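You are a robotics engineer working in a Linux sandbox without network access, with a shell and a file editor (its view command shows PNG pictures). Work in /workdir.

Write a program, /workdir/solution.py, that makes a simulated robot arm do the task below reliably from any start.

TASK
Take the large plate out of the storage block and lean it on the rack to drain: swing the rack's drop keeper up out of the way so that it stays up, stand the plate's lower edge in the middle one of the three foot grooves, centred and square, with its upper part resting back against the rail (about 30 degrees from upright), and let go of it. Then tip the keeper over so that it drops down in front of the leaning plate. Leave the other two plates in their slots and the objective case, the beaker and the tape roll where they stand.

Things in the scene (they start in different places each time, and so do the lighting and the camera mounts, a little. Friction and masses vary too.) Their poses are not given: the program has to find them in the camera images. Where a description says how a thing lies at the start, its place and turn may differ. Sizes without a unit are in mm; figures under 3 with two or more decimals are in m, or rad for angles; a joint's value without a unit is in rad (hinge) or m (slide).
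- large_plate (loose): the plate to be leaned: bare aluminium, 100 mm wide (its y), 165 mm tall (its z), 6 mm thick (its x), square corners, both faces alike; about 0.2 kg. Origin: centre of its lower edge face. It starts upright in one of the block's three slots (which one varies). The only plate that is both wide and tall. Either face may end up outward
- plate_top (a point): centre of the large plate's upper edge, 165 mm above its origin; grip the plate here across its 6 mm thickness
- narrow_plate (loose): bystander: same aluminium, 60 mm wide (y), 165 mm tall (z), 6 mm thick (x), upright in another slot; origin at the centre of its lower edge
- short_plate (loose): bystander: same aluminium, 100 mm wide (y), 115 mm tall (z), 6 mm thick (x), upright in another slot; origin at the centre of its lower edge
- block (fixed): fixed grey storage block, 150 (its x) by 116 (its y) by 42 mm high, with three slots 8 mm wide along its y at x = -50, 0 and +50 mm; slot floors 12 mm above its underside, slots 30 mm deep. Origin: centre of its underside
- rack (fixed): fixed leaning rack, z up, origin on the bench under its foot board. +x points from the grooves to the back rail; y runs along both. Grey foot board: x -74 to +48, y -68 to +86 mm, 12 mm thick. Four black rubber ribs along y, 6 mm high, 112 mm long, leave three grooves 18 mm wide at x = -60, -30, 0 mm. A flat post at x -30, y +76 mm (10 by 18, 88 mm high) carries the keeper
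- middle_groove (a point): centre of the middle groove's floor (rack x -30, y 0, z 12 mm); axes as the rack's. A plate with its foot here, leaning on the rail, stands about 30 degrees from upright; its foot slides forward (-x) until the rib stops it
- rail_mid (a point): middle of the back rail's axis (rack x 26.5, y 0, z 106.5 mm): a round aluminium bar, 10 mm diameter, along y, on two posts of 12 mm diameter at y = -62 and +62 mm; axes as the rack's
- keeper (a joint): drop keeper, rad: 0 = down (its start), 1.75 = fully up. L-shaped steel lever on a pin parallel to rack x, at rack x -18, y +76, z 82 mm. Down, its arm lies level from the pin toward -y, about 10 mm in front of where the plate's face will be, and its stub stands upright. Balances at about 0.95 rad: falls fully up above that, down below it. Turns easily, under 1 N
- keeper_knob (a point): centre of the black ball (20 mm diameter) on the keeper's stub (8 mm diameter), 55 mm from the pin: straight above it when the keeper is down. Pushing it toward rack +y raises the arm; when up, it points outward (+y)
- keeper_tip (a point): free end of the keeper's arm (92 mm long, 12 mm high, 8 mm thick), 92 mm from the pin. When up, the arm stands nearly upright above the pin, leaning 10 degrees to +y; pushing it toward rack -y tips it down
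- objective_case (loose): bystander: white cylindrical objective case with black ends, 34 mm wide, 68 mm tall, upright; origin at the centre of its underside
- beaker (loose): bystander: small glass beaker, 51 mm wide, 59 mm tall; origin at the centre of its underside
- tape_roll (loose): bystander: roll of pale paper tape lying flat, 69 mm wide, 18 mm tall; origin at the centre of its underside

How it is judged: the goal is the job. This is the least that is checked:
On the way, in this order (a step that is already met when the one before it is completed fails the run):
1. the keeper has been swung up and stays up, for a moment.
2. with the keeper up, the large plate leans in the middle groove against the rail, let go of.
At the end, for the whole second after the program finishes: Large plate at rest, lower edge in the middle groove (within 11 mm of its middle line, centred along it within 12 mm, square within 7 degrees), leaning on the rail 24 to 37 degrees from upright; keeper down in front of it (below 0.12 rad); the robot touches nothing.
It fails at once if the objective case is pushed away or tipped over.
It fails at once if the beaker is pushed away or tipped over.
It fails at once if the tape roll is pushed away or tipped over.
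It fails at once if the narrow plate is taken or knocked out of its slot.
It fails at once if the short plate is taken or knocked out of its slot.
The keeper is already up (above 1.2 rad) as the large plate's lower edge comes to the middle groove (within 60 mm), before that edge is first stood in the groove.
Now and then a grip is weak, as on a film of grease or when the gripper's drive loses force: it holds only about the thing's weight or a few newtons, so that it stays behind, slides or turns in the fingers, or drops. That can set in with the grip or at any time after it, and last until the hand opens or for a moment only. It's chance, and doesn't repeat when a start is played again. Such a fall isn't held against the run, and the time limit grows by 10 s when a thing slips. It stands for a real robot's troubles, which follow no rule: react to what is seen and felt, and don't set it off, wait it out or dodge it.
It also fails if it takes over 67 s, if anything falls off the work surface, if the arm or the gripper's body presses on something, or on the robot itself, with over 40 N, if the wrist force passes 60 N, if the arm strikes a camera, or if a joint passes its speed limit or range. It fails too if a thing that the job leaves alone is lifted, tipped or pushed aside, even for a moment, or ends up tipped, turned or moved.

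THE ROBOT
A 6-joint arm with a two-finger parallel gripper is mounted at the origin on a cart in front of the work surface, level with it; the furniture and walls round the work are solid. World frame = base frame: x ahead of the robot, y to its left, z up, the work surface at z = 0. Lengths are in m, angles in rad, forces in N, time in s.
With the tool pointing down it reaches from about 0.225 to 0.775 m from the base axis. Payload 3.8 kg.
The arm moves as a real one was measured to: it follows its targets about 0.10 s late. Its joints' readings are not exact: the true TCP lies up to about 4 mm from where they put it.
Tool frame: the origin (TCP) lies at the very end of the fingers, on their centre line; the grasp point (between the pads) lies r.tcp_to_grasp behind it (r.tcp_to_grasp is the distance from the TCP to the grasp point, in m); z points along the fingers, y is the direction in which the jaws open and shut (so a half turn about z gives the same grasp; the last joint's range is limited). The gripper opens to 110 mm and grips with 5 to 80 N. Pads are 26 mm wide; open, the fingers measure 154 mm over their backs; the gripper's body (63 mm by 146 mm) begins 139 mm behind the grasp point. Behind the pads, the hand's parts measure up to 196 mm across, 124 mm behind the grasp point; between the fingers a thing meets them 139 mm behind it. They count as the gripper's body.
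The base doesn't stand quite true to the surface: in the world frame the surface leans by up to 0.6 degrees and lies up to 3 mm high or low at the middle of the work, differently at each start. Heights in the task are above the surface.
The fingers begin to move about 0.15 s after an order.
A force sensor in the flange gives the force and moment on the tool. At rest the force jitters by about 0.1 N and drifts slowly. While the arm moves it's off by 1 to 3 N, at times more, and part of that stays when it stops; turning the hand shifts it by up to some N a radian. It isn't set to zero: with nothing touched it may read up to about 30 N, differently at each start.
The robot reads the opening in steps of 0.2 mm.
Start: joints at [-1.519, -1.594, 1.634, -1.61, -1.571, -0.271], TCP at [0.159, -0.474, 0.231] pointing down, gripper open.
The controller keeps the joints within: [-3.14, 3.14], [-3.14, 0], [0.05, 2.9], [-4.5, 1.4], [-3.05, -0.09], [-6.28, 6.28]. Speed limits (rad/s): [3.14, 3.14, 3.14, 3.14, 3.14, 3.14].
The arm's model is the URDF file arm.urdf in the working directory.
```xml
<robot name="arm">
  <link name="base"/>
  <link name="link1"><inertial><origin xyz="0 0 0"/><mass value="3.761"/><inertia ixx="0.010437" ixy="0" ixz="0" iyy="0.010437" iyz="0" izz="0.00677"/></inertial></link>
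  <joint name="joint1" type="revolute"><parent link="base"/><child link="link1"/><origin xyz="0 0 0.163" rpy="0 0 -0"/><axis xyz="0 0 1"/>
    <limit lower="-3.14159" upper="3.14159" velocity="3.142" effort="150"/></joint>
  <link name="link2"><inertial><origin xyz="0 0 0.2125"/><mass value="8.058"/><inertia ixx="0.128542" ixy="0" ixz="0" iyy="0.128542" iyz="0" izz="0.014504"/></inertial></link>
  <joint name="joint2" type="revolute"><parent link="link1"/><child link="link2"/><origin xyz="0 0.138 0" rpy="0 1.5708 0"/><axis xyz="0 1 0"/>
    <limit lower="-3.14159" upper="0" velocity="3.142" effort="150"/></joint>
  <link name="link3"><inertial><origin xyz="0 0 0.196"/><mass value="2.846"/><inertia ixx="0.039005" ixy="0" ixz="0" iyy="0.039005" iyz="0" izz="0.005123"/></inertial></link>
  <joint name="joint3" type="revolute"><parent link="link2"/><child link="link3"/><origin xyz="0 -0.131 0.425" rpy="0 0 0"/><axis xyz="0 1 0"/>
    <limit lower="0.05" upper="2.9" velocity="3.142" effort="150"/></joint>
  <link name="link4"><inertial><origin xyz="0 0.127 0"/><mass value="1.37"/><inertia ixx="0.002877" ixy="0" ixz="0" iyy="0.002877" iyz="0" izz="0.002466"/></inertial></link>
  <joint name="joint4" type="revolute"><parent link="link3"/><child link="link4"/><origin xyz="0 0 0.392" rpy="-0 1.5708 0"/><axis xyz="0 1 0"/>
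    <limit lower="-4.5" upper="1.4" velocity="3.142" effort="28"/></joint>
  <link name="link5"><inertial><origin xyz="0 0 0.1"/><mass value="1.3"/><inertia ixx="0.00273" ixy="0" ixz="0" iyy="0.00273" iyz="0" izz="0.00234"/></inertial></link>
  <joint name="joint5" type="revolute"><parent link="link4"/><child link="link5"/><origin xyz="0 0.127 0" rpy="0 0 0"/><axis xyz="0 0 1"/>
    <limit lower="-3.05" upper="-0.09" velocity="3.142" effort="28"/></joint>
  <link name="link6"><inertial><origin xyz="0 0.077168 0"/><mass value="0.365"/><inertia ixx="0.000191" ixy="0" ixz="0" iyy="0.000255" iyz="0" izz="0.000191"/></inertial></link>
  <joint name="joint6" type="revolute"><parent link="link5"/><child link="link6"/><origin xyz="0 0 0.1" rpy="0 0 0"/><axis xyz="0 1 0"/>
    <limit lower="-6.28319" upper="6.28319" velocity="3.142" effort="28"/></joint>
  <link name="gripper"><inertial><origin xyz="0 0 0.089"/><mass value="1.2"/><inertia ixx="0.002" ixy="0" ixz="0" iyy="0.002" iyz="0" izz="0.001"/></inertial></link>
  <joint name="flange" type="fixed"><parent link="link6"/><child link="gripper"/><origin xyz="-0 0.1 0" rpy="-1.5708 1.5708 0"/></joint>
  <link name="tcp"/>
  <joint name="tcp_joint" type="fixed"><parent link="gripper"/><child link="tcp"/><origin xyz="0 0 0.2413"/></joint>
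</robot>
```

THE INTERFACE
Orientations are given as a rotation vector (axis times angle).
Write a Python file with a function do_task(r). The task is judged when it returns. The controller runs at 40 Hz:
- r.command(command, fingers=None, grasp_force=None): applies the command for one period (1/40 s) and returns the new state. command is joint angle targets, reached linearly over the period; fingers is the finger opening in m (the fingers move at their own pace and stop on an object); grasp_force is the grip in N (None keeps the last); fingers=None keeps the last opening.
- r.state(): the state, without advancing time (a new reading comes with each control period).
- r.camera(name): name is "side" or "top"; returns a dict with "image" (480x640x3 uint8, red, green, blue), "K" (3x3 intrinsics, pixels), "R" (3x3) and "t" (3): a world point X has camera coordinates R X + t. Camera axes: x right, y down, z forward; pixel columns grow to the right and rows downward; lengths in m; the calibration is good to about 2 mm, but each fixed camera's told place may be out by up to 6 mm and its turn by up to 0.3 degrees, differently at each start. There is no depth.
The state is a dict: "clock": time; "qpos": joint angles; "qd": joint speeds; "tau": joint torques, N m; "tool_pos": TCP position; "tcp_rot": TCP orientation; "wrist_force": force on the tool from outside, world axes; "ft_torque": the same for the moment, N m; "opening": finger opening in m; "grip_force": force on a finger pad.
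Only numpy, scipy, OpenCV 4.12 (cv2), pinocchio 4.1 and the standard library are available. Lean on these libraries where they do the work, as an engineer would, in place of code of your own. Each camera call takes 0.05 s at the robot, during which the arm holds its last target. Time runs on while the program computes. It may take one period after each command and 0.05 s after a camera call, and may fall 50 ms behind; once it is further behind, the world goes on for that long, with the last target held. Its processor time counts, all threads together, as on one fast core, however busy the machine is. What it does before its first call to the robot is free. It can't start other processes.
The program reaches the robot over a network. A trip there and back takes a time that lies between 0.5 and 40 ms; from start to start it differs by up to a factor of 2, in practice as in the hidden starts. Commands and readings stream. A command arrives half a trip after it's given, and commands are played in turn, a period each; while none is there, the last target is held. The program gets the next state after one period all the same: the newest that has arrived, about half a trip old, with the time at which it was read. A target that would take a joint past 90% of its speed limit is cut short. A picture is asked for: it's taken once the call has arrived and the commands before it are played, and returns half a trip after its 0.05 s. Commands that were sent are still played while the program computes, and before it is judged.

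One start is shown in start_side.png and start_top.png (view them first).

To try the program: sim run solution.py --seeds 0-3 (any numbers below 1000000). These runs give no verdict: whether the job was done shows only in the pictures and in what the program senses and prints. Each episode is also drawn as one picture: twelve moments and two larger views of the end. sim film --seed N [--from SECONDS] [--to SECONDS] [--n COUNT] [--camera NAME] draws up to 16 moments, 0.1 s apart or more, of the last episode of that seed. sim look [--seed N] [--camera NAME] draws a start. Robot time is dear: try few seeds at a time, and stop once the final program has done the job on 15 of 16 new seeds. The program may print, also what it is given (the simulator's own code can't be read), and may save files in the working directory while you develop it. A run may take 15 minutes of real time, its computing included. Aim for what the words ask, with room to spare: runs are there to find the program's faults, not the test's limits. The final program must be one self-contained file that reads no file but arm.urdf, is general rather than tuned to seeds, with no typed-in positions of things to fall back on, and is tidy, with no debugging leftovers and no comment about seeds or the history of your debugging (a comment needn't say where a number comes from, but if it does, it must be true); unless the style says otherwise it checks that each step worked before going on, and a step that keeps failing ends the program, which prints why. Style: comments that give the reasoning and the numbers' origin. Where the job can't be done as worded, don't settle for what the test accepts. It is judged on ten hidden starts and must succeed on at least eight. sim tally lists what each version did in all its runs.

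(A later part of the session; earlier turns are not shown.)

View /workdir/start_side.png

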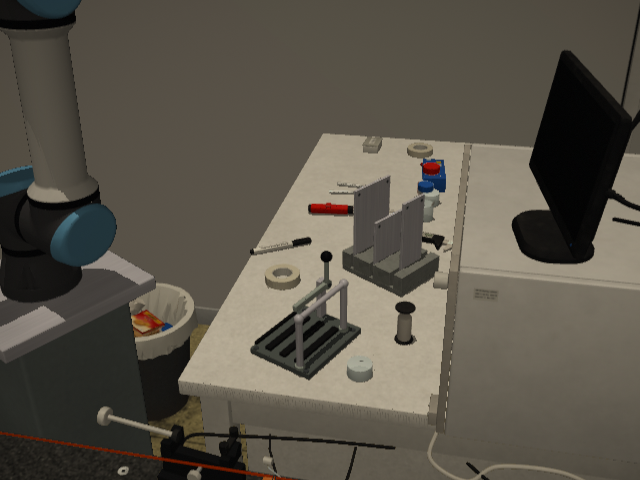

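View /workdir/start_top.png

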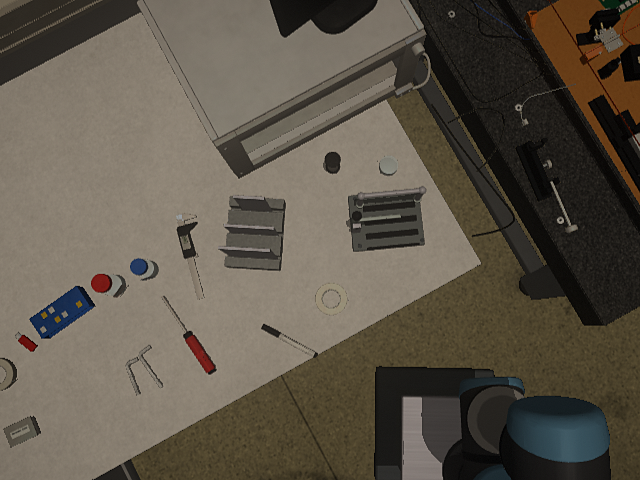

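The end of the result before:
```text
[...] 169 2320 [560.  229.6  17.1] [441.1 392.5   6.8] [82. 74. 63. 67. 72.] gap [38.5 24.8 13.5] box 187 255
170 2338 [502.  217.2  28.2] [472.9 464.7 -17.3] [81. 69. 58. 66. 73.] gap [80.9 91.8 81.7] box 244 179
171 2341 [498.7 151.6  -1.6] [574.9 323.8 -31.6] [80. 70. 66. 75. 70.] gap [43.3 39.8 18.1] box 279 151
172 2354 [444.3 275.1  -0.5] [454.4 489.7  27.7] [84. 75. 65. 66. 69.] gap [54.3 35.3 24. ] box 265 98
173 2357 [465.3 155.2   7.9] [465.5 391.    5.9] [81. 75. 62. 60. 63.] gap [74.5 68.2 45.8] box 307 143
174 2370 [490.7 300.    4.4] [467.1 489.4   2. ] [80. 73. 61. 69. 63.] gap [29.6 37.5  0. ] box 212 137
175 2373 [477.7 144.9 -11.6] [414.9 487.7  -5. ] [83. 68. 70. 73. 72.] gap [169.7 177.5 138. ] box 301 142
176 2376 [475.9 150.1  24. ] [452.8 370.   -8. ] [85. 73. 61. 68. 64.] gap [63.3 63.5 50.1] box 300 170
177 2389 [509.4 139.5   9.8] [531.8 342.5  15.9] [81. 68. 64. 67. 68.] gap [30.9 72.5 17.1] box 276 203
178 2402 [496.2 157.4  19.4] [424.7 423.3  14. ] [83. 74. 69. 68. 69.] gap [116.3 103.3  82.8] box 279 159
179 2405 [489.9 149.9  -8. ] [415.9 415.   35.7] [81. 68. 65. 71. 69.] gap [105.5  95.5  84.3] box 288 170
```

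```bash
cd /workdir; cat > dev/t6.py <<'E'
import pickle,numpy as np,glob,cv2
np.set_printoptions(precision=1,suppress=True,linewidth=220)
for f in sorted(glob.glob('dev/drops/*')):
    log=pickle.load(open(f,'rb'))[2]
    L=[s for s in log if 8.4<s['clock']<11.6][::6]
    print(f[-8:],np.array([s['grip_force'] for s in L]))
a=[]
for n in (1544,1617,1543):
    rec=pickle.load(open(f'dev/drops/{n}.pkl','rb'))[1]
    a.append(np.vstack([rec[i][0][1]['image'][110:310,290:450,::-1] for i in (1,2)]))
cv2.imwrite('dev/z.png',cv2.resize(np.hstack(a),None,fx=4,fy=4,interpolation=cv2.INTER_CUBIC))
E
python3 dev/t6.py
```

View /workdir/dev/z.png

```text
1541.pkl [ 0.  0.  0.  0. 50. 50. 50. 50. 50. 50. 50. 50. 50. 50. 50. 50. 50. 50. 50. 50.  0.]
1542.pkl [ 0.  50.  50.  50.  50.  50.  50.  50.  50.  50.  28.2 27.7 27.7 27.7 27.7 27.7 27.7  3.4  0.   0.   0. ]
1543.pkl [ 0.  0.  0. 50. 50. 50. 50. 50. 50. 50. 50. 50. 50. 50. 50. 50. 50. 50. 50. 50. 50.]
1544.pkl [ 0.  49.1 50.  50.  41.5 39.2 39.2 39.2 39.2 39.2 39.2 39.2 39.2 39.2 39.2 39.2 39.2 39.2 39.2  0.   0. ]
1581.pkl [ 0.  50.  50.  50.  50.  50.  50.  50.  50.  50.  50.  50.  50.  50.  50.  50.  13.1  0.   0.   0.   0. ]
1585.pkl [ 0.  0. 50. 50. 50. 50. 50. 50. 50. 50. 50. 50. 50. 50. 50. 50. 50.  0.  0.  0.  0.]
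1588.pkl [ 0.  0.  0. 50. 50. 50. 50. 50. 50. 50. 50. 50. 50. 50. 50. 50. 50. 50. 50. 50. 50.]
1609.pkl [ 0.  0. 50. 50. 50. 50. 50. 50. 50. 50. 50. 50. 50. 50. 50. 50. 50. 50. 50. 50. 50.]
1617.pkl [ 0.   0.   0.   0.   0.   0.   0.  50.   8.8  8.3  8.3  8.3  0.   0.   0.   0.   0.   0.   0.   0.   0. ]
1625.pkl [50.  50.  50.  50.  50.  50.  50.  50.  50.  50.  50.  50.  50.  50.  50.  50.  50.   0.1  0.   0.   0. ]
1628.pkl [ 0.   0.   1.4 50.  50.  50.  50.  50.  50.  50.  50.  50.  50.  50.  50.  50.  50.   0.   0.   0.   0. ]
1641.pkl [ 0.   0.   1.7 50.  50.  50.  50.  50.  50.  50.  50.  50.  50.  50.  50.  50.  50.  50.   0.1  0.   0. ]
```

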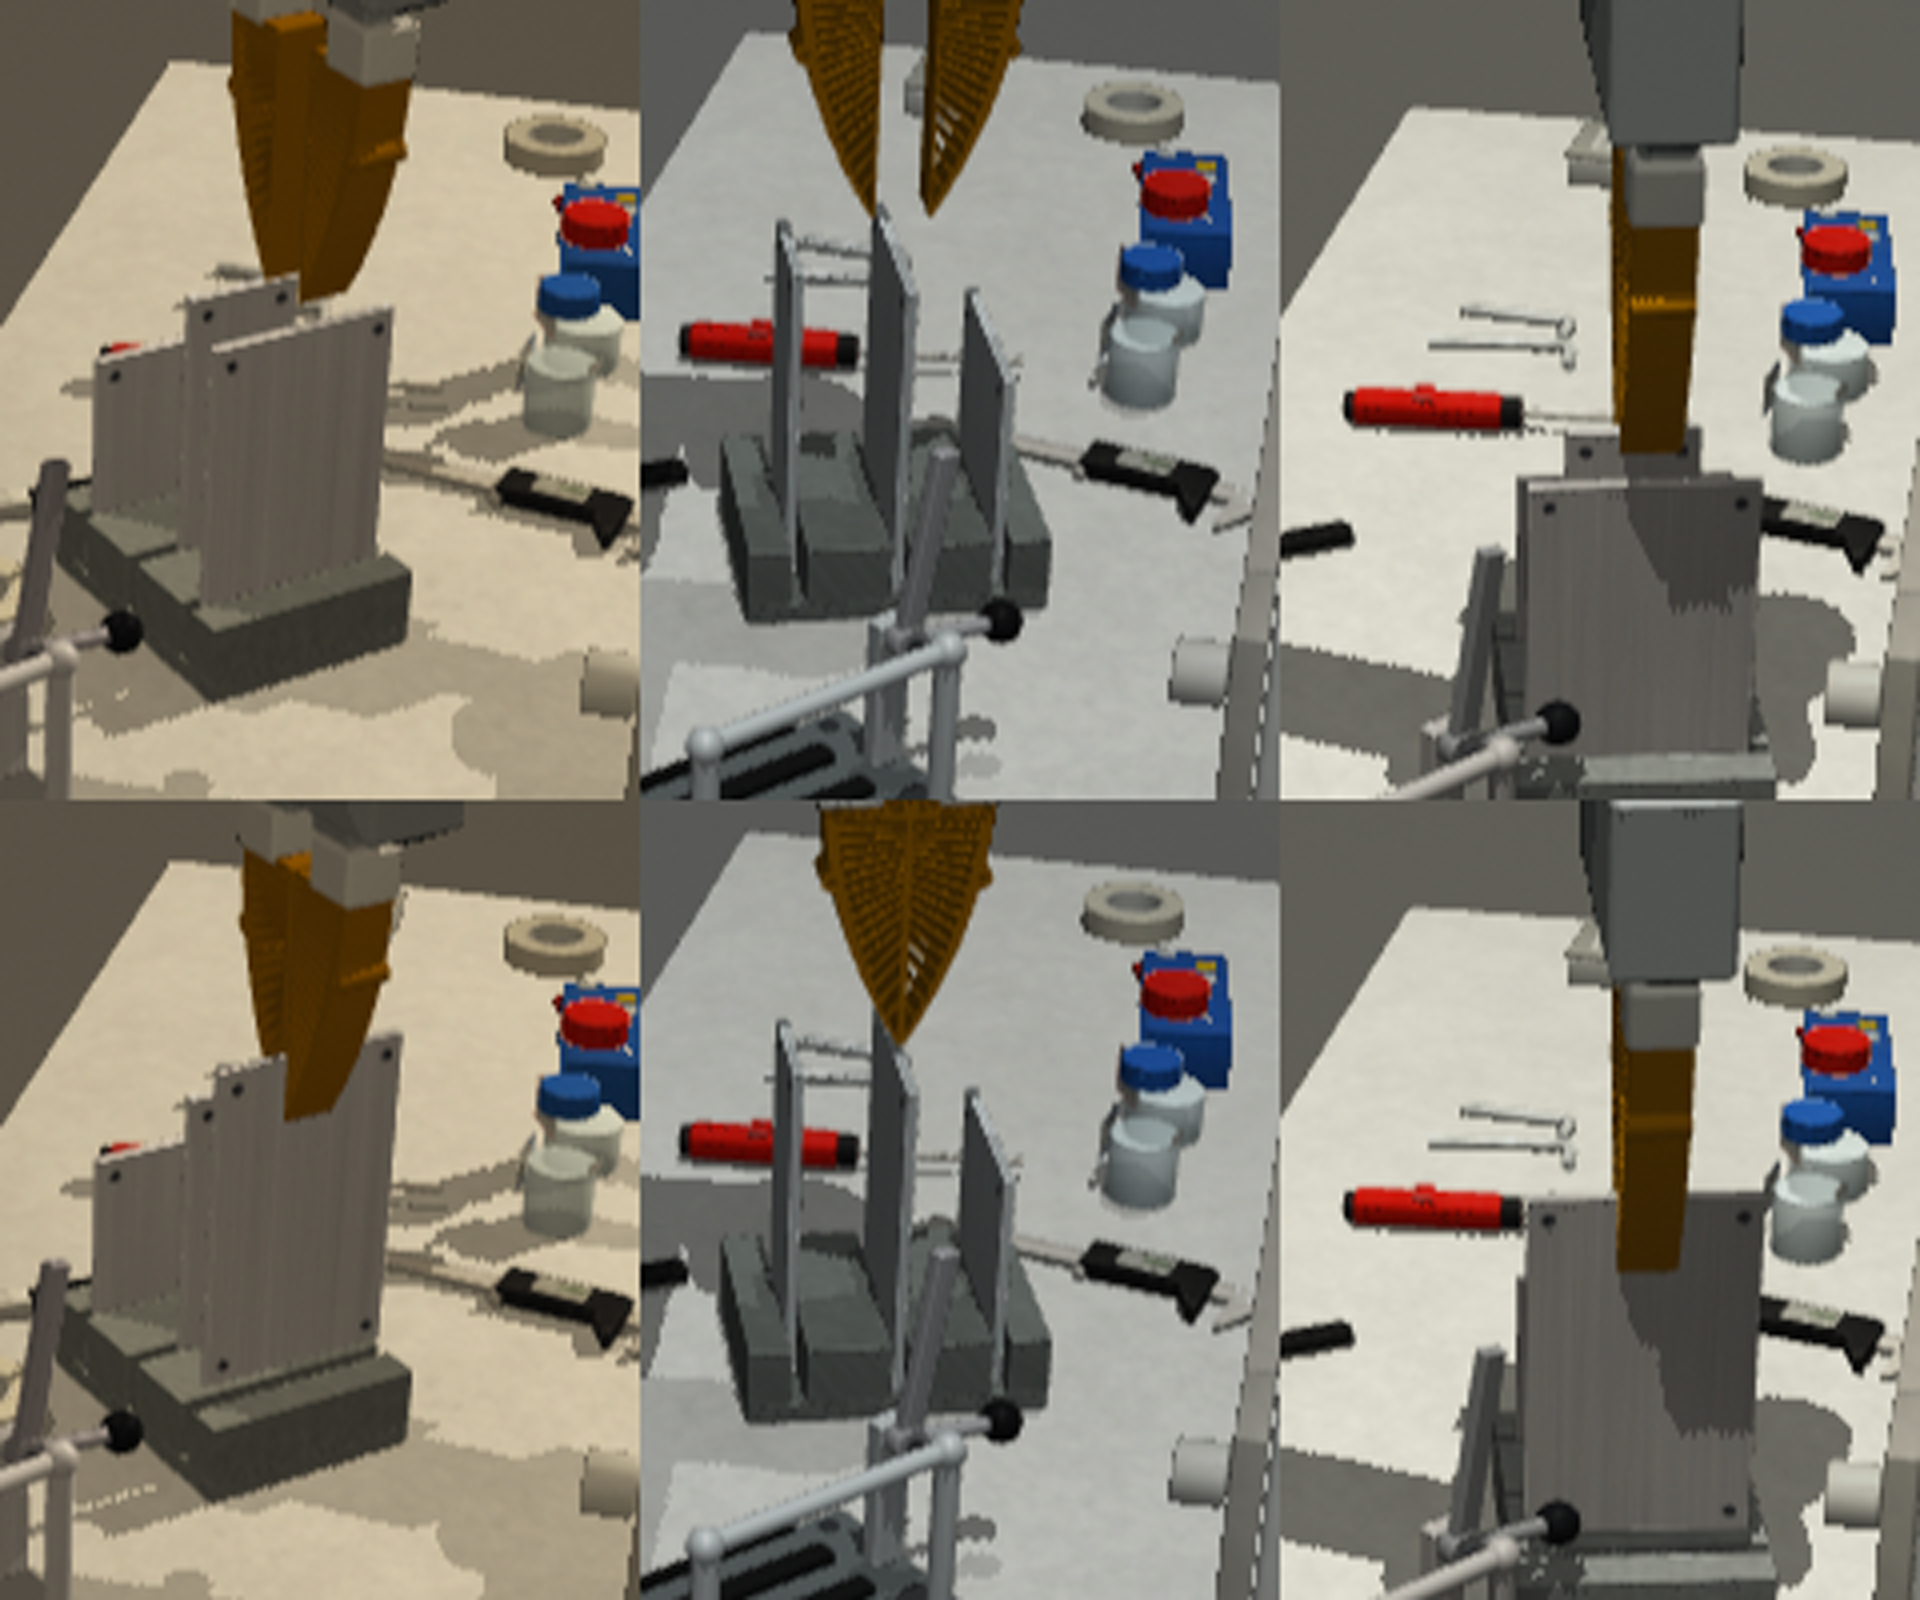

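```bash
cd /workdir; cp solution.py dev/v1.py; python3 - <<'E'
s=open('solution.py').read()

s=s.replace('''"""Lean the large plate on the drying rack, behind the drop keeper."""
import itertools
''','''"""Lean the large plate on the drying rack, behind the drop keeper.

Edge models of the rack, block and plates are fitted to both pictures at once, which also
makes the two cameras agree. The fingers are then shown to the cameras to tie the arm to that
frame. After each step the hand stands aside, keeper and plate are looked for afresh, and the
next step is chosen from what is seen.

Poses are 4x4 matrices in m. Numbers given to shift(), solid() and Job.at() are in mm, and
the things' sizes are those of the task description.
"""
import copy
import itertools
''')
s=s.replace('''    """A step cannot be done; the message says why."""
''','''    """A step cannot be done; the message says why."""


class Dropped(Exception):
    """The plate is no longer between the fingers."""
''')
s=s.replace('''KEEPER_UP = 1.75
FINGER = np.array([(0, 1), (40, 20), (85, 35), (125, 41)]) * MM
DOWN =''','''KEEPER_UP = 1.75
# A finger is a wedge: (distance behind the tip, thickness), read off the side camera's pictures.
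FINGER = np.array([(0, 1), (40, 20), (85, 35), (125, 41)]) * MM
# The tool pointing down, its jaws opening along x.
DOWN =''')
s=s.replace('''def hand_model(opening):
''','''def hand_model(opening):
    """Boxes that enclose the gripper's body and fingers, in the tool frame."""
''')
s=s.replace('''    return parts


# ------------------------------------------------------------------ vision
''','''    return parts


def clearance(body, others):
    """Least distance from a grid of points in one body (model, pose) to the others' boxes."""
    model, T = body
    grid = np.mgrid[-1:1:7j, -1:1:7j, -1:1:7j].reshape(3, -1).T
    points = apply(T, np.vstack([centre + half * grid for _, centre, half in model]))
    return min(norm(np.maximum(np.abs(apply(inv(B), points) - centre) - half, 0), axis=1).min()
               for parts, B in others for _, centre, half in parts)


def lean(plate):
    """The plate's tilt from upright about its lower edge, positive toward its +x."""
    return np.arctan2(-plate[2, 0], plate[2, 2])


# ------------------------------------------------------------------ vision
# Plan views cover 0.68 m square round the middle of the bench's free end, at about the top
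# camera's own resolution. This only bounds the search.
PLAN_SIZE, PLAN_STEP = 340, 2 * MM
WORK_CENTRE = np.array([0.5, 0.25, 0.0])


''')
s=s.replace('''        return np.maximum(across - along, 0)


PLAN_SIZE, PLAN_STEP = 340, 2 * MM
WORK_CENTRE = np.array([0.5, 0.25, 0.0])
''','''        return np.maximum(across - along, 0)

    def without(self, background):
        """This view, less the edges that the background view also has."""
        new = np.hypot(self.gx - background.gx, self.gy - background.gy) > np.hypot(self.gx, self.gy) / 2
        view = copy.copy(self)
        view.gx, view.gy = self.gx * new, self.gy * new
        return view
''')
s=s.replace('''        self.grey = np.log(cv2''','''        # Logarithmic, so that an edge is about as strong in shadow as in the light.
        self.grey = np.log(cv2''')
s=s.replace('''        self.x = x

''','''
        # The first pictures with the large plate's edges wiped out show what is not the plate.
        self.backgrounds = views
        for view in views:
            corners = itertools.product((-3, 3), (-50, 50), (30, 165))
            hull = cv2.convexHull(view.project(apply(self.plate, np.array(list(corners)) * MM)).astype(np.float32))
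            mask = cv2.fillConvexPoly(np.zeros(view.grey.shape, np.uint8), hull.round().astype(np.int32), 1)
            wiped = cv2.dilate(mask, np.ones((5, 5))) > 0
            view.gx[wiped] = view.gy[wiped] = 0

    def changes(self, views):
        return [view.without(background) for view, background in zip(views, self.backgrounds)]


def rough_scores(views, poses):
    """Edge evidence for many poses of the large plate at once, ignoring what hides it."""
    t = (np.arange(8) + 0.5) / 8
    points = np.array([(0, 100 * s - 50, z) for z in (0, 165) for s in t]
                      + [(0, y, 165 * s) for y in (-50, 50) for s in t]) * MM
    tangents = np.repeat(np.eye(3)[1:], 16, axis=0) * MM
    total = 0
    for view in views:
        pixels, ahead = (view.project(p @ poses[:, :3, :3].transpose(0, 2, 1) + poses[:, None, :3, 3])
                         for p in (points, points + tangents))
        normals = (ahead - pixels)[..., ::-1] * (-1, 1)
        normals /= norm(normals, axis=2, keepdims=True) + 1e-9
        # The faces lie up to 2 pixels to either side of this mid-plane outline.
        total += evidence(np.max([view.contrast(pixels + k * normals, normals) for k in (-1.5, 0, 1.5)], 0))
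    return total.mean(1) / len(views)


def straight_edges(view):
    """End pixels of the line segments that the view's gradients bear out."""
    grey = cv2.normalize(view.grey, None, 0, 255, cv2.NORM_MINMAX, cv2.CV_8U)
    ends = cv2.createLineSegmentDetector().detect(grey)[0].reshape(-1, 2, 2)
    ends = ends[norm(ends[:, 1] - ends[:, 0], axis=1) > 15]
    d = ends[:, 1:] - ends[:, :1]
    pixels = ends[:, :1] + np.linspace(0.1, 0.9, 9)[:, None] * d
    normals = d[..., ::-1] * (-1, 1) / norm(d, axis=2, keepdims=True)
    return ends[evidence(view.contrast(pixels, normals)).mean(1) > 0.3]


def plate_guesses(views):
    """Poses for a plate that may lie anywhere.

    Line segments of the two views are triangulated in pairs. One as long as an edge of the
    plate leaves a single freedom, the turn about that edge, and that is scanned.
    """
    rays = [np.insert(straight_edges(v), 2, 1, axis=2) @ inv(v.K).T @ v.T[:3, :3] for v in views]
    turns = np.array([turn(y=a) for a in np.radians(np.arange(0, 360, 3))])
    hinged = {100: turns, 165: turns @ shift(0, 82.5, 50) @ turn(x=np.pi / 2)}
    found = []
    for i, j in ((0, 1), (1, 0)):
        eye, other_eye = views[i].eye, views[j].eye
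        for other in rays[j]:
            plane = np.cross(*other)
            for a, b in eye + rays[i] * ((other_eye - eye) @ plane / (rays[i] @ plane))[..., None]:
                middle, length = (a + b) / 2, norm(b - a)
                edge = 100 if length < 125 * MM else 165
                between = np.cross(other, middle - other_eye) @ plane * (1, -1) > 0
                if (abs(length / MM - edge) > 20 or not between.all()
                        or not -0.01 < middle[2] < 0.25 or norm(middle - WORK_CENTRE) > 0.4):
                    continue
                along = pin.Quaternion.FromTwoVectors(np.eye(3)[1], b - a).matrix()
                poses = pose(middle, pin.log3(along)) @ hinged[edge]
                scores = rough_scores(views, poses)
                found.append((scores.max(), poses[scores.argmax()]))
    return [T for _, T in sorted(found, key=lambda f: -f[0])[:12]]


def fit_plate(views, guess, spread, screens):
    """The large plate's pose near a guess, and the evidence for each of its visible edge points."""
    def build(x):
        return views, [(LARGE, guess @ shift(z=82.5) @ pose(x[:3], x[3:]) @ shift(z=-82.5))]

    _, bodies = build(fit(build, np.zeros(6), spread, (4, 3, 2, 1.5, 1.5), screens))
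    return bodies[0][1], support(views, bodies, screens)

''')
s=s.replace('''        print("finger match", score, np.array(pixel) / zoom - reach)
''','')
s=s.replace('''    """Where the cameras see the orange finger tips, less where the joints put them."""
''','''    """Where the cameras see the orange finger tips, less where the joints put them.

    None if either camera misses them. The search reaches 14 pixels, over 20 mm.
    """
''')
s=s.replace('''        if score > 0.6:
            tip = tool[:3, 3]
            A.append((view.project(tip + np.eye(3) * MM) - view.project(tip)).T)
            b.append(np.array(pixel) / zoom - reach)
    if len(A) < 2:
        return None
''','''        if score < 0.75:
            return None
        tip = tool[:3, 3]
        A.append((view.project(tip + np.eye(3) * MM) - view.project(tip)).T)
        b.append(np.array(pixel) / zoom - reach)
''')
a=s.index("class Arm:")
s=s[:a]+'''def smooth(points, times, ramp):
    """One sample a period along a polyline, filtered so that speed changes take `ramp` s."""
    knots = np.r_[0, np.cumsum(times)]
    half = max(1, round(ramp / DT / 2))
    t = np.arange(-half + 1, knots[-1] / DT + half + 1) * DT
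    path = np.array([np.interp(t, knots, column) for column in np.transpose(points)]).T
    window = np.hanning(2 * half + 3)[1:-1]
    return convolve1d(path, window / window.sum(), axis=0, mode="nearest")


class Arm:
    """Force-guarded motion. Poses are the TCP's, in the cameras' frame once `error` is set."""

    def __init__(self, robot):
        self.robot = robot
        self.state = robot.state()
        self.q = np.array(self.state["qpos"])
        self.error = np.zeros(3)

    def fk(self, q):
        pin.framesForwardKinematics(MODEL, DATA, np.asarray(q, float))
        return pose(self.error) @ DATA.oMf[TCP].homogeneous

    def ik(self, T, q):
        q = q.copy()
        for _ in range(60):
            e = pin.log6(pin.SE3(inv(self.fk(q)) @ T)).vector
            if np.abs(e).max() < 1e-6:
                if np.all((MODEL.lowerPositionLimit < q) & (q < MODEL.upperPositionLimit)):
                    return q
                break
            step = np.linalg.lstsq(pin.computeFrameJacobian(MODEL, DATA, q, TCP), e, rcond=1e-4)[0]
            q += step * min(1, 0.3 / np.abs(step).max())
        raise Failed("a pose is out of the arm's reach")

    @property
    def tool(self):
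        return self.fk(self.state["qpos"])

    @property
    def target(self):
        return self.fk(self.q)

    def bodies(self):
        """What the robot hides from the cameras: the hand, and rough boxes round the outer links."""
        bodies = [(hand_model(self.state["opening"]), self.tool)]
        links = {3: [solid("box", (-60, 60), (-60, 60), (-60, 450))],
                 4: [solid("box", (-55, 55), (-50, 180), (-75, 75))],
                 5: [solid("box", (-55, 55), (-75, 110), (0, 160))]}
        return bodies + [(model, DATA.oMi[j].homogeneous.copy()) for j, model in links.items()]

    def step(self, q=None, **grip):
        if q is not None:
            self.q = q
        self.state = self.robot.command(self.q, **grip)

    def wait(self, seconds, **grip):
        """Hold still; returns the mean wrist force."""
        forces = []
        for _ in range(round(seconds / DT)):
            self.step(**grip)
            forces.append(self.state["wrist_force"])
        return np.mean(forces, 0)

    def swing(self, T, **grip):
        """A long move in joint space, at under half the joints' speed limit."""
        # Seeded with the base turned to the goal and the wrist turned back by as much,
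        # the solution keeps the present elbow and wrist postures.
        seed, now = self.q.copy(), self.target
        seed[[0, 5]] += np.arctan2(T[1, 3], T[0, 3]) - np.arctan2(now[1, 3], now[0, 3])
        goal = self.ik(T, seed)
        for q in smooth([self.q, goal], [np.abs(goal - self.q).max() / 1.4], 0.7):
            self.step(q, **grip)

    def move(self, *poses, speed=0.3, ramp=0.35, stop=None, **grip):
        """Straight lines through the poses, corners rounded. False if stop() cut it short."""
        start = self.target
        points = [np.r_[T[:3, 3], pin.log3(start[:3, :3].T @ T[:3, :3])] for T in (start, *poses)]
        # A radian of turn counts as 0.25 m of travel.
        times = [max(norm(d[:3]), 0.25 * norm(d[3:]), 1e-4) / speed for d in np.diff(points, axis=0)]
        rest = np.array(self.state["wrist_force"])
        for p in smooth(points, times, ramp):
            T = start @ pose(rotvec=p[3:])
            T[:3, 3] = p[:3]
            self.step(self.ik(T, self.q), **grip)
            # Well above the sensor's error in motion, and half of what the robot may press with.
            if norm(self.state["wrist_force"] - rest) > 20:
                self.step(np.array(self.state["qpos"]))
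                raise Failed("the hand ran into something")
            if stop and stop():
                return False
        return True

    def touch_down(self, distance, speed, stop=lambda: False):
        """Creep down until something pushes back with 3 N. Contacts give about 6 N per mm."""
        self.wait(0.15)
        rest = self.wait(0.1)
        return not self.move(pose((0, 0, -distance)) @ self.target, speed=speed, ramp=0.1,
                             stop=lambda: self.state["wrist_force"][2] - rest[2] > 3 or stop())


# -------------------------------------------------------------------- task
# Height in mm at which finger tips and the carried plate's foot travel. The stored plates and
# the raised keeper reach 177; the rest allows for a plate that has slid in the fingers.
CLEAR = 212
# Grip depths in mm. The deep one keeps the tips 10 mm above the rail with the plate seated;
# the shallow one clears the rail even with the plate in the front groove.
DEPTHS = (36, 20)
GRIP_FORCE, FULL_FORCE = 50, 80
# The hand stops at this tilt and the opening rear finger lowers the plate the last 6 degrees
# on to the rail. At the full 30 the gripper's body could meet the cabinet behind the rack.
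HAND_TILT = np.radians(23)
# In the rack's frame: where the foot is set down (7 mm from the front rib, toward which it
# slides), and the pose in which the plate then rests against that rib and the rail.
FOOT = shift(-32, 0, 12)
SEAT = shift(-36.4, 0, 13.5) @ turn(y=np.radians(30))


class Job:
    def __init__(self, robot):
        self.robot = robot
        self.arm = Arm(robot)
        self.scene = Scene(self.shoot())
        self.rack = self.scene.rack
        self.plate = self.scene.plate
        self.keeper = 0.0

    def say(self, text):
        print(f"{self.arm.state['clock']:5.1f} s  {text}")

    def at(self, x, y, z, tilt=0.0):
        """Tool pose in the rack's frame, pointing down, with the jaws opening along its x."""
        return self.rack @ shift(x, y, z) @ turn(y=tilt) @ DOWN

    def above(self, T, height):
        """The same pose, raised to at least the given height in mm above the bench."""
        return pose((0, 0, max(0, self.rack[2, 3] + height * MM - T[2, 3]))) @ T

    # ---- looking
    def shoot(self):
        return [self.robot.camera(name) for name in ("top", "side")]

    def look(self):
        self.arm.wait(0.2)
        return [View(shot, c) for shot, c in zip(self.shoot(), self.scene.corrections)]

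    def obstacles(self):
        return [*self.scene.fixed, (KEEPER, keeper_pose(self.rack, self.keeper))]

    def calibrate(self):
        """Measure the arm's error against the cameras, over the rack where it matters."""
        # Tilted to the right, the hand hides its finger tips from neither camera.
        for y, tilt in ((40, 0.5), (0, 0.6), (-40, 0.4)):
            spot = self.at(-18, y, CLEAR)[:3, 3]
            self.arm.swing(pose(spot) @ turn(x=tilt) @ DOWN, fingers=0.03)
            self.arm.wait(0.1)
            error = finger_error(self.look(), self.arm.tool, self.arm.state["opening"])
            if error is not None:
                self.arm.error = error
                return
        raise Failed("the cameras cannot see the fingers")

    def keeper_angle(self, views, plate):
        screens = [*self.scene.fixed, *self.arm.bodies(), (LARGE, plate)]

        def build(x):
            return views, [(KEEPER, keeper_pose(self.rack, x[0]))]

        rough = max(np.linspace(0, KEEPER_UP, 22), key=lambda a: (support(*build([a]), screens) - 0.3).sum())
        return fit(build, [rough], [0.1], (3, 2, 1.5), screens)[0]

    def find_plate(self, views):
        """The plate's pose, wherever it has come to rest: z toward its higher end."""
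        changes = self.scene.changes(views)
        screens = [*self.obstacles(), *self.arm.bodies()]
        spread = [10 * MM] * 3 + [0.1] * 3
        fits = [fit_plate(changes, guess, spread, screens)
                for guess in (self.rack @ SEAT, self.plate, *plate_guesses(changes))]
        plate, seen = max(fits, key=lambda f: (f[1] - 0.25).sum())
        if len(seen) < 60 or seen.mean() < 0.35:
            raise Failed("the large plate is not to be seen")
        plate, _ = fit_plate(views, plate, spread, screens)
        if plate[2, 2] < 0:
            plate = plate @ shift(z=165) @ turn(x=np.pi)
        # The faces are alike: call +x the one that turns the hand least.
        return plate if plate[:3, 0] @ self.rack[:3, 0] > 0 else plate @ turn(z=np.pi)

    def held_plate(self, views, grip):
        """The gripped plate's pose. The pads fix its plane, but it can slide and turn in that."""
        changes = self.scene.changes(views)
        screens = [*self.obstacles(), *self.arm.bodies()]
        expected = self.arm.tool @ inv(grip)
        pivot = grip @ pose((0, 0, -self.robot.tcp_to_grasp)) @ DOWN
        slides = np.array([pivot @ shift(0, y, z) for y in (-6, 0, 6) for z in range(-36, 37, 3)])
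        rolls = np.array([turn(x=a) @ inv(pivot) for a in np.radians(np.arange(-24, 25, 2))])
        poses = expected @ (slides[:, None] @ rolls).reshape(-1, 4, 4)
        guesses = [expected, *poses[np.argsort(-rough_scores(changes, poses))[:4]]]
        spread = [0.5 * MM, 4 * MM, 4 * MM, 0.04, 0.003, 0.003]
        fits = [fit_plate(changes, guess, spread, screens) for guess in guesses]
        # A slip is believed only if it explains the pictures clearly better.
        scores = np.array([(seen - 0.25).sum() for _, seen in fits])
        scores[0] += 8
        return fits[scores.argmax()][0]

    def survey(self, plate_moved):
        """Stand aside, toward the robot's right and out of both cameras' way, and look."""
        aside = pose(self.rack[:3, 3] + (-0.05, -0.17, 0.27)) @ DOWN
        self.arm.move(self.above(self.arm.target, 240), aside)
        views = self.look()
        if plate_moved:
            self.plate = self.find_plate(views)
        self.keeper = self.keeper_angle(views, self.plate)
        x, y, z, yaw, tilt = self.plate_on_rack()
        self.say(f"keeper at {self.keeper:.2f} rad; plate's foot at rack x {x:.1f}, y {y:.1f}, "
                 f"z {z:.1f} mm, turned {yaw:.1f} and tilted {tilt:.1f} degrees")

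    def plate_on_rack(self):
        T = inv(self.rack) @ self.plate
        return (*T[:3, 3] / MM, np.degrees(np.arctan2(-T[0, 1], T[1, 1])), np.degrees(lean(T)))

    def seated(self):
        """Between the middle groove's ribs, below their tops, and well inside the task's limits."""
        x, y, z, yaw, tilt = self.plate_on_rack()
        return -39.5 < x < -24 and abs(y) < 8 and z < 17 and abs(yaw) < 4 and 25.5 < tilt < 34

    # ---- the keeper: pushed with the 26 mm wide side of the nearly closed fingers
    def raise_keeper(self):
        # Come down short of the knob, then follow it out and down to about 1.1 rad, past its
        # balance. The slope keeps the rising arm from jamming against the fingers' other side.
        self.arm.move(self.at(-18, 45, CLEAR), fingers=0.004)
        self.arm.move(self.at(-18, 45, 127), speed=0.2)
        self.arm.move(self.at(-18, 98, 104), speed=0.08, ramp=0.2)
        self.arm.wait(0.2)
        self.arm.move(self.at(-18, 98, CLEAR), speed=0.2)

    def lower_keeper(self):
        # Come down beyond the arm's tip (y 98), then sweep it to about 0.75 rad, short of its
        # balance, staying above the knob (z 147), which rises behind the fingers.
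        self.arm.move(self.at(-18, 118, 240), fingers=0.004)
        self.arm.move(self.at(-18, 118, 155), speed=0.2)
        self.arm.move(self.at(-18, 70, 150), self.at(-18, 28, 146), speed=0.1)

    # ---- the plate
    def empty(self):
        return self.arm.state["opening"] < 2 * MM

    def weak(self):
        return self.arm.state["grip_force"] < 0.9 * GRIP_FORCE

    def plan_grip(self):
        """How to take the plate by its top: (its pose once gripped, tool in its frame, opening)."""
        tilt = lean(self.plate)
        if self.plate[2, 2] < np.cos(np.radians(50)):
            raise Failed("the plate has fallen over; its top edge cannot be gripped")
        # A plate leaning more than the hand should is pulled upright by the closing jaws.
        pull = np.sign(tilt) * np.clip(abs(tilt) - HAND_TILT, 0, np.radians(11))
        gripped = self.plate @ turn(y=-pull)
        opening = (26 + 2 * 165 * abs(np.sin(pull))) * MM
        for depth in DEPTHS:
            grip = shift(z=165 - depth) @ DOWN
            if min(clearance((hand_model(o), gripped @ grip), self.obstacles())
                   for o in np.linspace(6 * MM, opening, 4)) > 3 * MM:
                return gripped, grip, opening
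        raise Failed("there is no room for the fingers at the plate's top edge")

    def lift(self, plate, grip, height):
        """Grip the plate and lift it straight up. False as soon as the grip proves weak."""
        arm = self.arm
        arm.wait(0.6, fingers=0.0, grasp_force=GRIP_FORCE)
        if self.weak():
            return False
        # A brisk first 20 mm tries the grip while the plate cannot leave its slot or the fingers.
        if not arm.move(shift(z=20) @ arm.target, speed=0.2, ramp=0.2, stop=self.weak):
            return False
        views = self.look()
        moved = inv(arm.tool @ inv(grip)) @ self.held_plate(views, grip)
        if self.weak() or norm(moved[1:3, 3]) > 8 * MM:
            return False
        return arm.move(self.above(shift(z=20) @ plate, height) @ grip, stop=self.weak)

    def put_back(self, plate, grip):
        """Set a slipping plate down where it stood; returns its pose there."""
        arm = self.arm
        # Slowly from where a plate that has slid to the finger tips could meet the block's top.
        low = shift(z=70) @ plate @ grip
        if arm.target[2, 3] > low[2, 3]:
            arm.move(low, stop=self.empty, grasp_force=FULL_FORCE)
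        arm.touch_down(max(0, arm.target[2, 3] - (plate @ grip)[2, 3]), 0.025, self.empty)
        views = self.look()
        if self.empty():
            raise Dropped
        seen = self.held_plate(views, grip)
        return seen if norm((inv(plate) @ seen)[1:3, 3]) > 8 * MM else plate

    def pick(self):
        """Take the plate and raise it clear of what is in its way; returns the grip."""
        arm = self.arm
        plate, grip, opening = self.plan_grip()
        x, y, z, yaw, _ = self.plate_on_rack()
        height = 50 if -74 < x < 10 and abs(y) < 25 and abs(yaw) < 20 else CLEAR
        ready = plate @ shift(z=185) @ DOWN
        arm.move(self.above(ready, 240), ready, fingers=opening)
        for _ in range(3):
            arm.move(plate @ grip, speed=0.1)
            arm.wait(0.1)
            if self.lift(plate, grip, height):
                return grip
            self.say("the grip is weak: setting the plate down to grip it again")
            plate = self.put_back(plate, grip)
            arm.wait(0.5, fingers=26 * MM)
        raise Failed("the grip on the plate keeps slipping")

    def carry(self, *poses, speed):
        """Move with the plate. With nowhere to set it down, a weakening grip is only tightened."""
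        def lost():
            if self.weak():
                self.arm.grasp_force = FULL_FORCE
            return self.empty()

        if not self.arm.move(*poses, speed=speed, ramp=0.45, stop=lost):
            raise Dropped

    def place(self, grip):
        arm, foot = self.arm, self.rack @ FOOT
        # Already tilted on the way down, a plate that drops falls back against the rail.
        hover = foot @ shift(z=40) @ turn(y=0.3)
        height = ((arm.target @ inv(grip))[2, 3] - self.rack[2, 3]) / MM
        self.carry(self.above(foot @ turn(y=0.15), height) @ grip, hover @ grip, speed=0.3)
        views = self.look()
        if self.empty():
            raise Dropped
        # Allow for any slide or turn in the fingers; across its plane the pads know best.
        held = inv(arm.tool @ inv(grip)) @ self.held_plate(views, grip)
        roll = np.arctan2(held[2, 1], held[1, 1])
        grip = inv(pose((0, *held[1:3, 3]), (roll, 0, 0))) @ grip
        self.carry(hover @ grip, foot @ shift(z=7) @ turn(y=HAND_TILT) @ grip, speed=0.12)
        # A weak grip slides rather than push back, so the plate is judged by sight afterwards.
        arm.touch_down(11 * MM, 0.012, self.empty)
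        if self.empty():
            raise Dropped
        for opening in np.linspace(0.006, 0.06, 30):
            arm.step(fingers=opening)
        arm.wait(0.25)
        # Up past the plate's top edge (x 46, z 156), which stays between the open fingers.
        arm.move(self.at(42, 0, 190, tilt=0.25), speed=0.2)

    def run(self):
        self.calibrate()
        raises = moves = 0
        while self.keeper < 1.2 or not self.seated():
            if self.keeper < 1.2:
                raises += 1
                if raises > 3:
                    raise Failed("the keeper does not stay up")
                self.raise_keeper()
                self.survey(plate_moved=moves > 0)
            else:
                moves += 1
                if moves > 3:
                    raise Failed("the plate does not come to rest in the middle groove")
                try:
                    self.place(self.pick())
                except Dropped:
                    self.say("the plate has left the fingers")
                self.survey(plate_moved=True)
        for _ in range(3):
            self.lower_keeper()
            self.survey(plate_moved=True)
            if not self.seated():
                raise Failed("the plate moved as the keeper dropped")
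            if self.keeper < 0.1:
                return
        raise Failed("the keeper does not drop")


def do_task(r):
    try:
        Job(r).run()
        print("Done: the plate leans in the middle groove and the keeper is down.")
    except Failed as reason:
        print(f"Stopped: {reason}.")
'''
# grip force is arm state
s=s.replace('''        self.error = np.zeros(3)

    def fk''','''        self.error = np.zeros(3)
        self.grasp_force = None

    def fk''')
s=s.replace('''    def step(self, q=None, **grip):
        if q is not None:
            self.q = q
        self.state = self.robot.command(self.q, **grip)''','''    def step(self, q=None, fingers=None):
        if q is not None:
            self.q = q
        self.state = self.robot.command(self.q, fingers=fingers, grasp_force=self.grasp_force)''')
s=s.replace("def wait(self, seconds, **grip)","def wait(self, seconds, fingers=None)").replace("self.step(**grip)","self.step(fingers=fingers)")
s=s.replace("def swing(self, T, **grip)","def swing(self, T, fingers=None)").replace("self.step(q, **grip)","self.step(q, fingers)")
s=s.replace("stop=None, **grip)","stop=None, fingers=None)").replace("self.step(self.ik(T, self.q), **grip)","self.step(self.ik(T, self.q), fingers)")
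s=s.replace('''        arm.wait(0.6, fingers=0.0, grasp_force=GRIP_FORCE)''','''        arm.grasp_force = GRIP_FORCE
        arm.wait(0.6, fingers=0.0)''')
s=s.replace('''        # Slowly from where''','''        arm.grasp_force = FULL_FORCE
        # Slowly from where''').replace("stop=self.empty, grasp_force=FULL_FORCE)","stop=self.empty)")
open('solution.py','w').write(s)
E
cat > dev/t8.py <<'E'
import sys,pickle,glob,time; sys.path.insert(0,'.'); 
import solution as S
from solution import *
np.set_printoptions(precision=1,suppress=True,linewidth=220)
def draw(view,bodies,screens,box,k=2):
    uv,n=edge_pixels(view,visible_edges(view,bodies,screens),bodies); x,y,w,h=box
    im=cv2.resize(view.rgb[y:y+h,x:x+w,::-1],None,fx=k,fy=k,interpolation=cv2.INTER_CUBIC)
    for p in uv: cv2.circle(im,(int(round((p[0]-x+.5)*k-.5)),int(round((p[1]-y+.5)*k-.5))),1,(0,0,255),-1)
    return im
class R:
    tcp_to_grasp=.0189
    def __init__(s,sh,st): s.sh=sh; s.st=st
    def state(s): return s.st
    def camera(s,n): return s.sh[n=='side']
if __name__=='__main__':
  ims=[]
  for f in sorted(glob.glob('dev/drops/*')):
    shots,rec,log,err=pickle.load(open(f,'rb'))
    j=Job(R(shots[0],log[0])); j.arm.error=err; j.keeper=1.75
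    def V(i): j.arm.state=rec[i][1]; return [View(s,c) for s,c in zip(rec[i][0],j.scene.corrections)]
    grip=shift(z=131)@DOWN; v=V(2); t=time.process_time(); h=inv(j.arm.tool@inv(grip))@j.held_plate(v,grip)
    print(f[-8:],'held',h[:3,3]*1e3,np.degrees(pin.log3(h[:3,:3])),round(time.process_time()-t,2),end=' ')
    v=V(-1); t=time.process_time()
    try:
        j.plate=j.find_plate(v); sc=[*j.obstacles(),*j.arm.bodies()]
        su=support(j.scene.changes(v),[(LARGE,j.plate)],sc)
        print(round(time.process_time()-t,2),np.array(j.plate_on_rack()),j.seated(),round(su.mean(),2),len(su),'keeper',round(j.keeper_angle(v,j.plate),2),end=' ')
        print(j.plan_grip()[1][2,3],j.plan_grip()[2])
    except Failed as e: print(e)
    ims.append(np.hstack([draw(a,[(LARGE,j.plate)],j.obstacles(),b) for a,b in zip(v,((200,120,250,240),(210,150,250,240)))]))
  cv2.imwrite('dev/z.png',cv2.resize(np.vstack([np.hstack(ims[i:i+3]) for i in range(0,12,3)]),None,fx=.667,fy=.667,interpolation=cv2.INTER_AREA))
E
OMP_NUM_THREADS=1 OPENBLAS_NUM_THREADS=1 python3 dev/t8.py
```

View /workdir/dev/z.png

```text
1541.pkl held [0.  0.2 0.2] [-0.  -0.1 -0. ] 0.07 0.83 [ 10.6 382.7 -11.6  68.5  -8.7] False 0.45 394 keeper 1.75 0.129 0.026000000000000002
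1542.pkl held [ 0.2  4.3 -2.1] [0. 0. 0.] 0.07 0.46 [-463.8   -7.7  -23.7  -27.7   57.7] False 0.48 402 keeper 1.75 the plate has fallen over; its top edge cannot be gripped
1543.pkl held [-0.  -0.3 -0.1] [-0.1  0.   0. ] 0.07 0.65 [-15.3   2.4  19.7   0.6  21.9] False 0.72 357 keeper 1.75 0.129 0.026000000000000002
1544.pkl held [ 0.1  0.7 -3.9] [-0.5 -0.  -0. ] 0.07 0.54 [ -30.4  256.3 -123.9   -6.8   -5.3] False 0.3 173 keeper 1.75 there is no room for the fingers at the plate's top edge
1581.pkl held [-0.   0.1  0.4] [ 0.2  0.  -0. ] 0.06 0.63 [-34.  106.1  10.4  27.4  54.1] False 0.69 357 keeper 1.69 the plate has fallen over; its top edge cannot be gripped
1585.pkl held [ 0.   0.6 -0.2] [ 0.2 -0.  -0. ] 0.06 0.52 [-218.2  260.5    4.1  -70.5   89.5] False 0.63 402 keeper 1.75 the plate has fallen over; its top edge cannot be gripped
1588.pkl held [-0.   0.6  0.1] [-0.1  0.   0. ] 0.07 0.49 [-19.9  -2.8  25.   -0.2  25.3] False 0.62 378 keeper 1.69 0.129 0.03982747067237759
1609.pkl held [-0.   1.   0.5] [0.5 0.  0. ] 0.06 0.59 [-16.9  -0.7  19.6   0.1  21.9] False 0.73 381 keeper 1.74 0.129 0.026000000000000002
1617.pkl held [ 0.1 -2.1  1. ] [-0.7  0.  -0. ] 0.06 0.61 [-176.4  188.6   11.1   61.1    0.2] False 0.73 331 keeper 1.74 0.129 0.026000000000000002
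1625.pkl held [ 0.   0.7 -0.5] [-0.2  0.   0. ] 0.06 0.47 [-35.9  -9.   14.6   0.4  29.6] False 0.63 388 keeper 1.76 0.129 0.06387861755975074
1628.pkl held [0.  3.2 0.4] [ 0.8 -0.   0. ] 0.06 0.69 [-136.7  141.1   -2.3   -4.7   54.4] False 0.47 370 keeper 1.75 the plate has fallen over; its top edge cannot be gripped
1641.pkl held [ 0.   1.4 -0.4] [-0.  0.  0.] 0.06 0.67 [-103.6  191.7   53.1   15.5   16.4] False 0.55 341 keeper 1.74 the plate has fallen over; its top edge cannot be gripped
```

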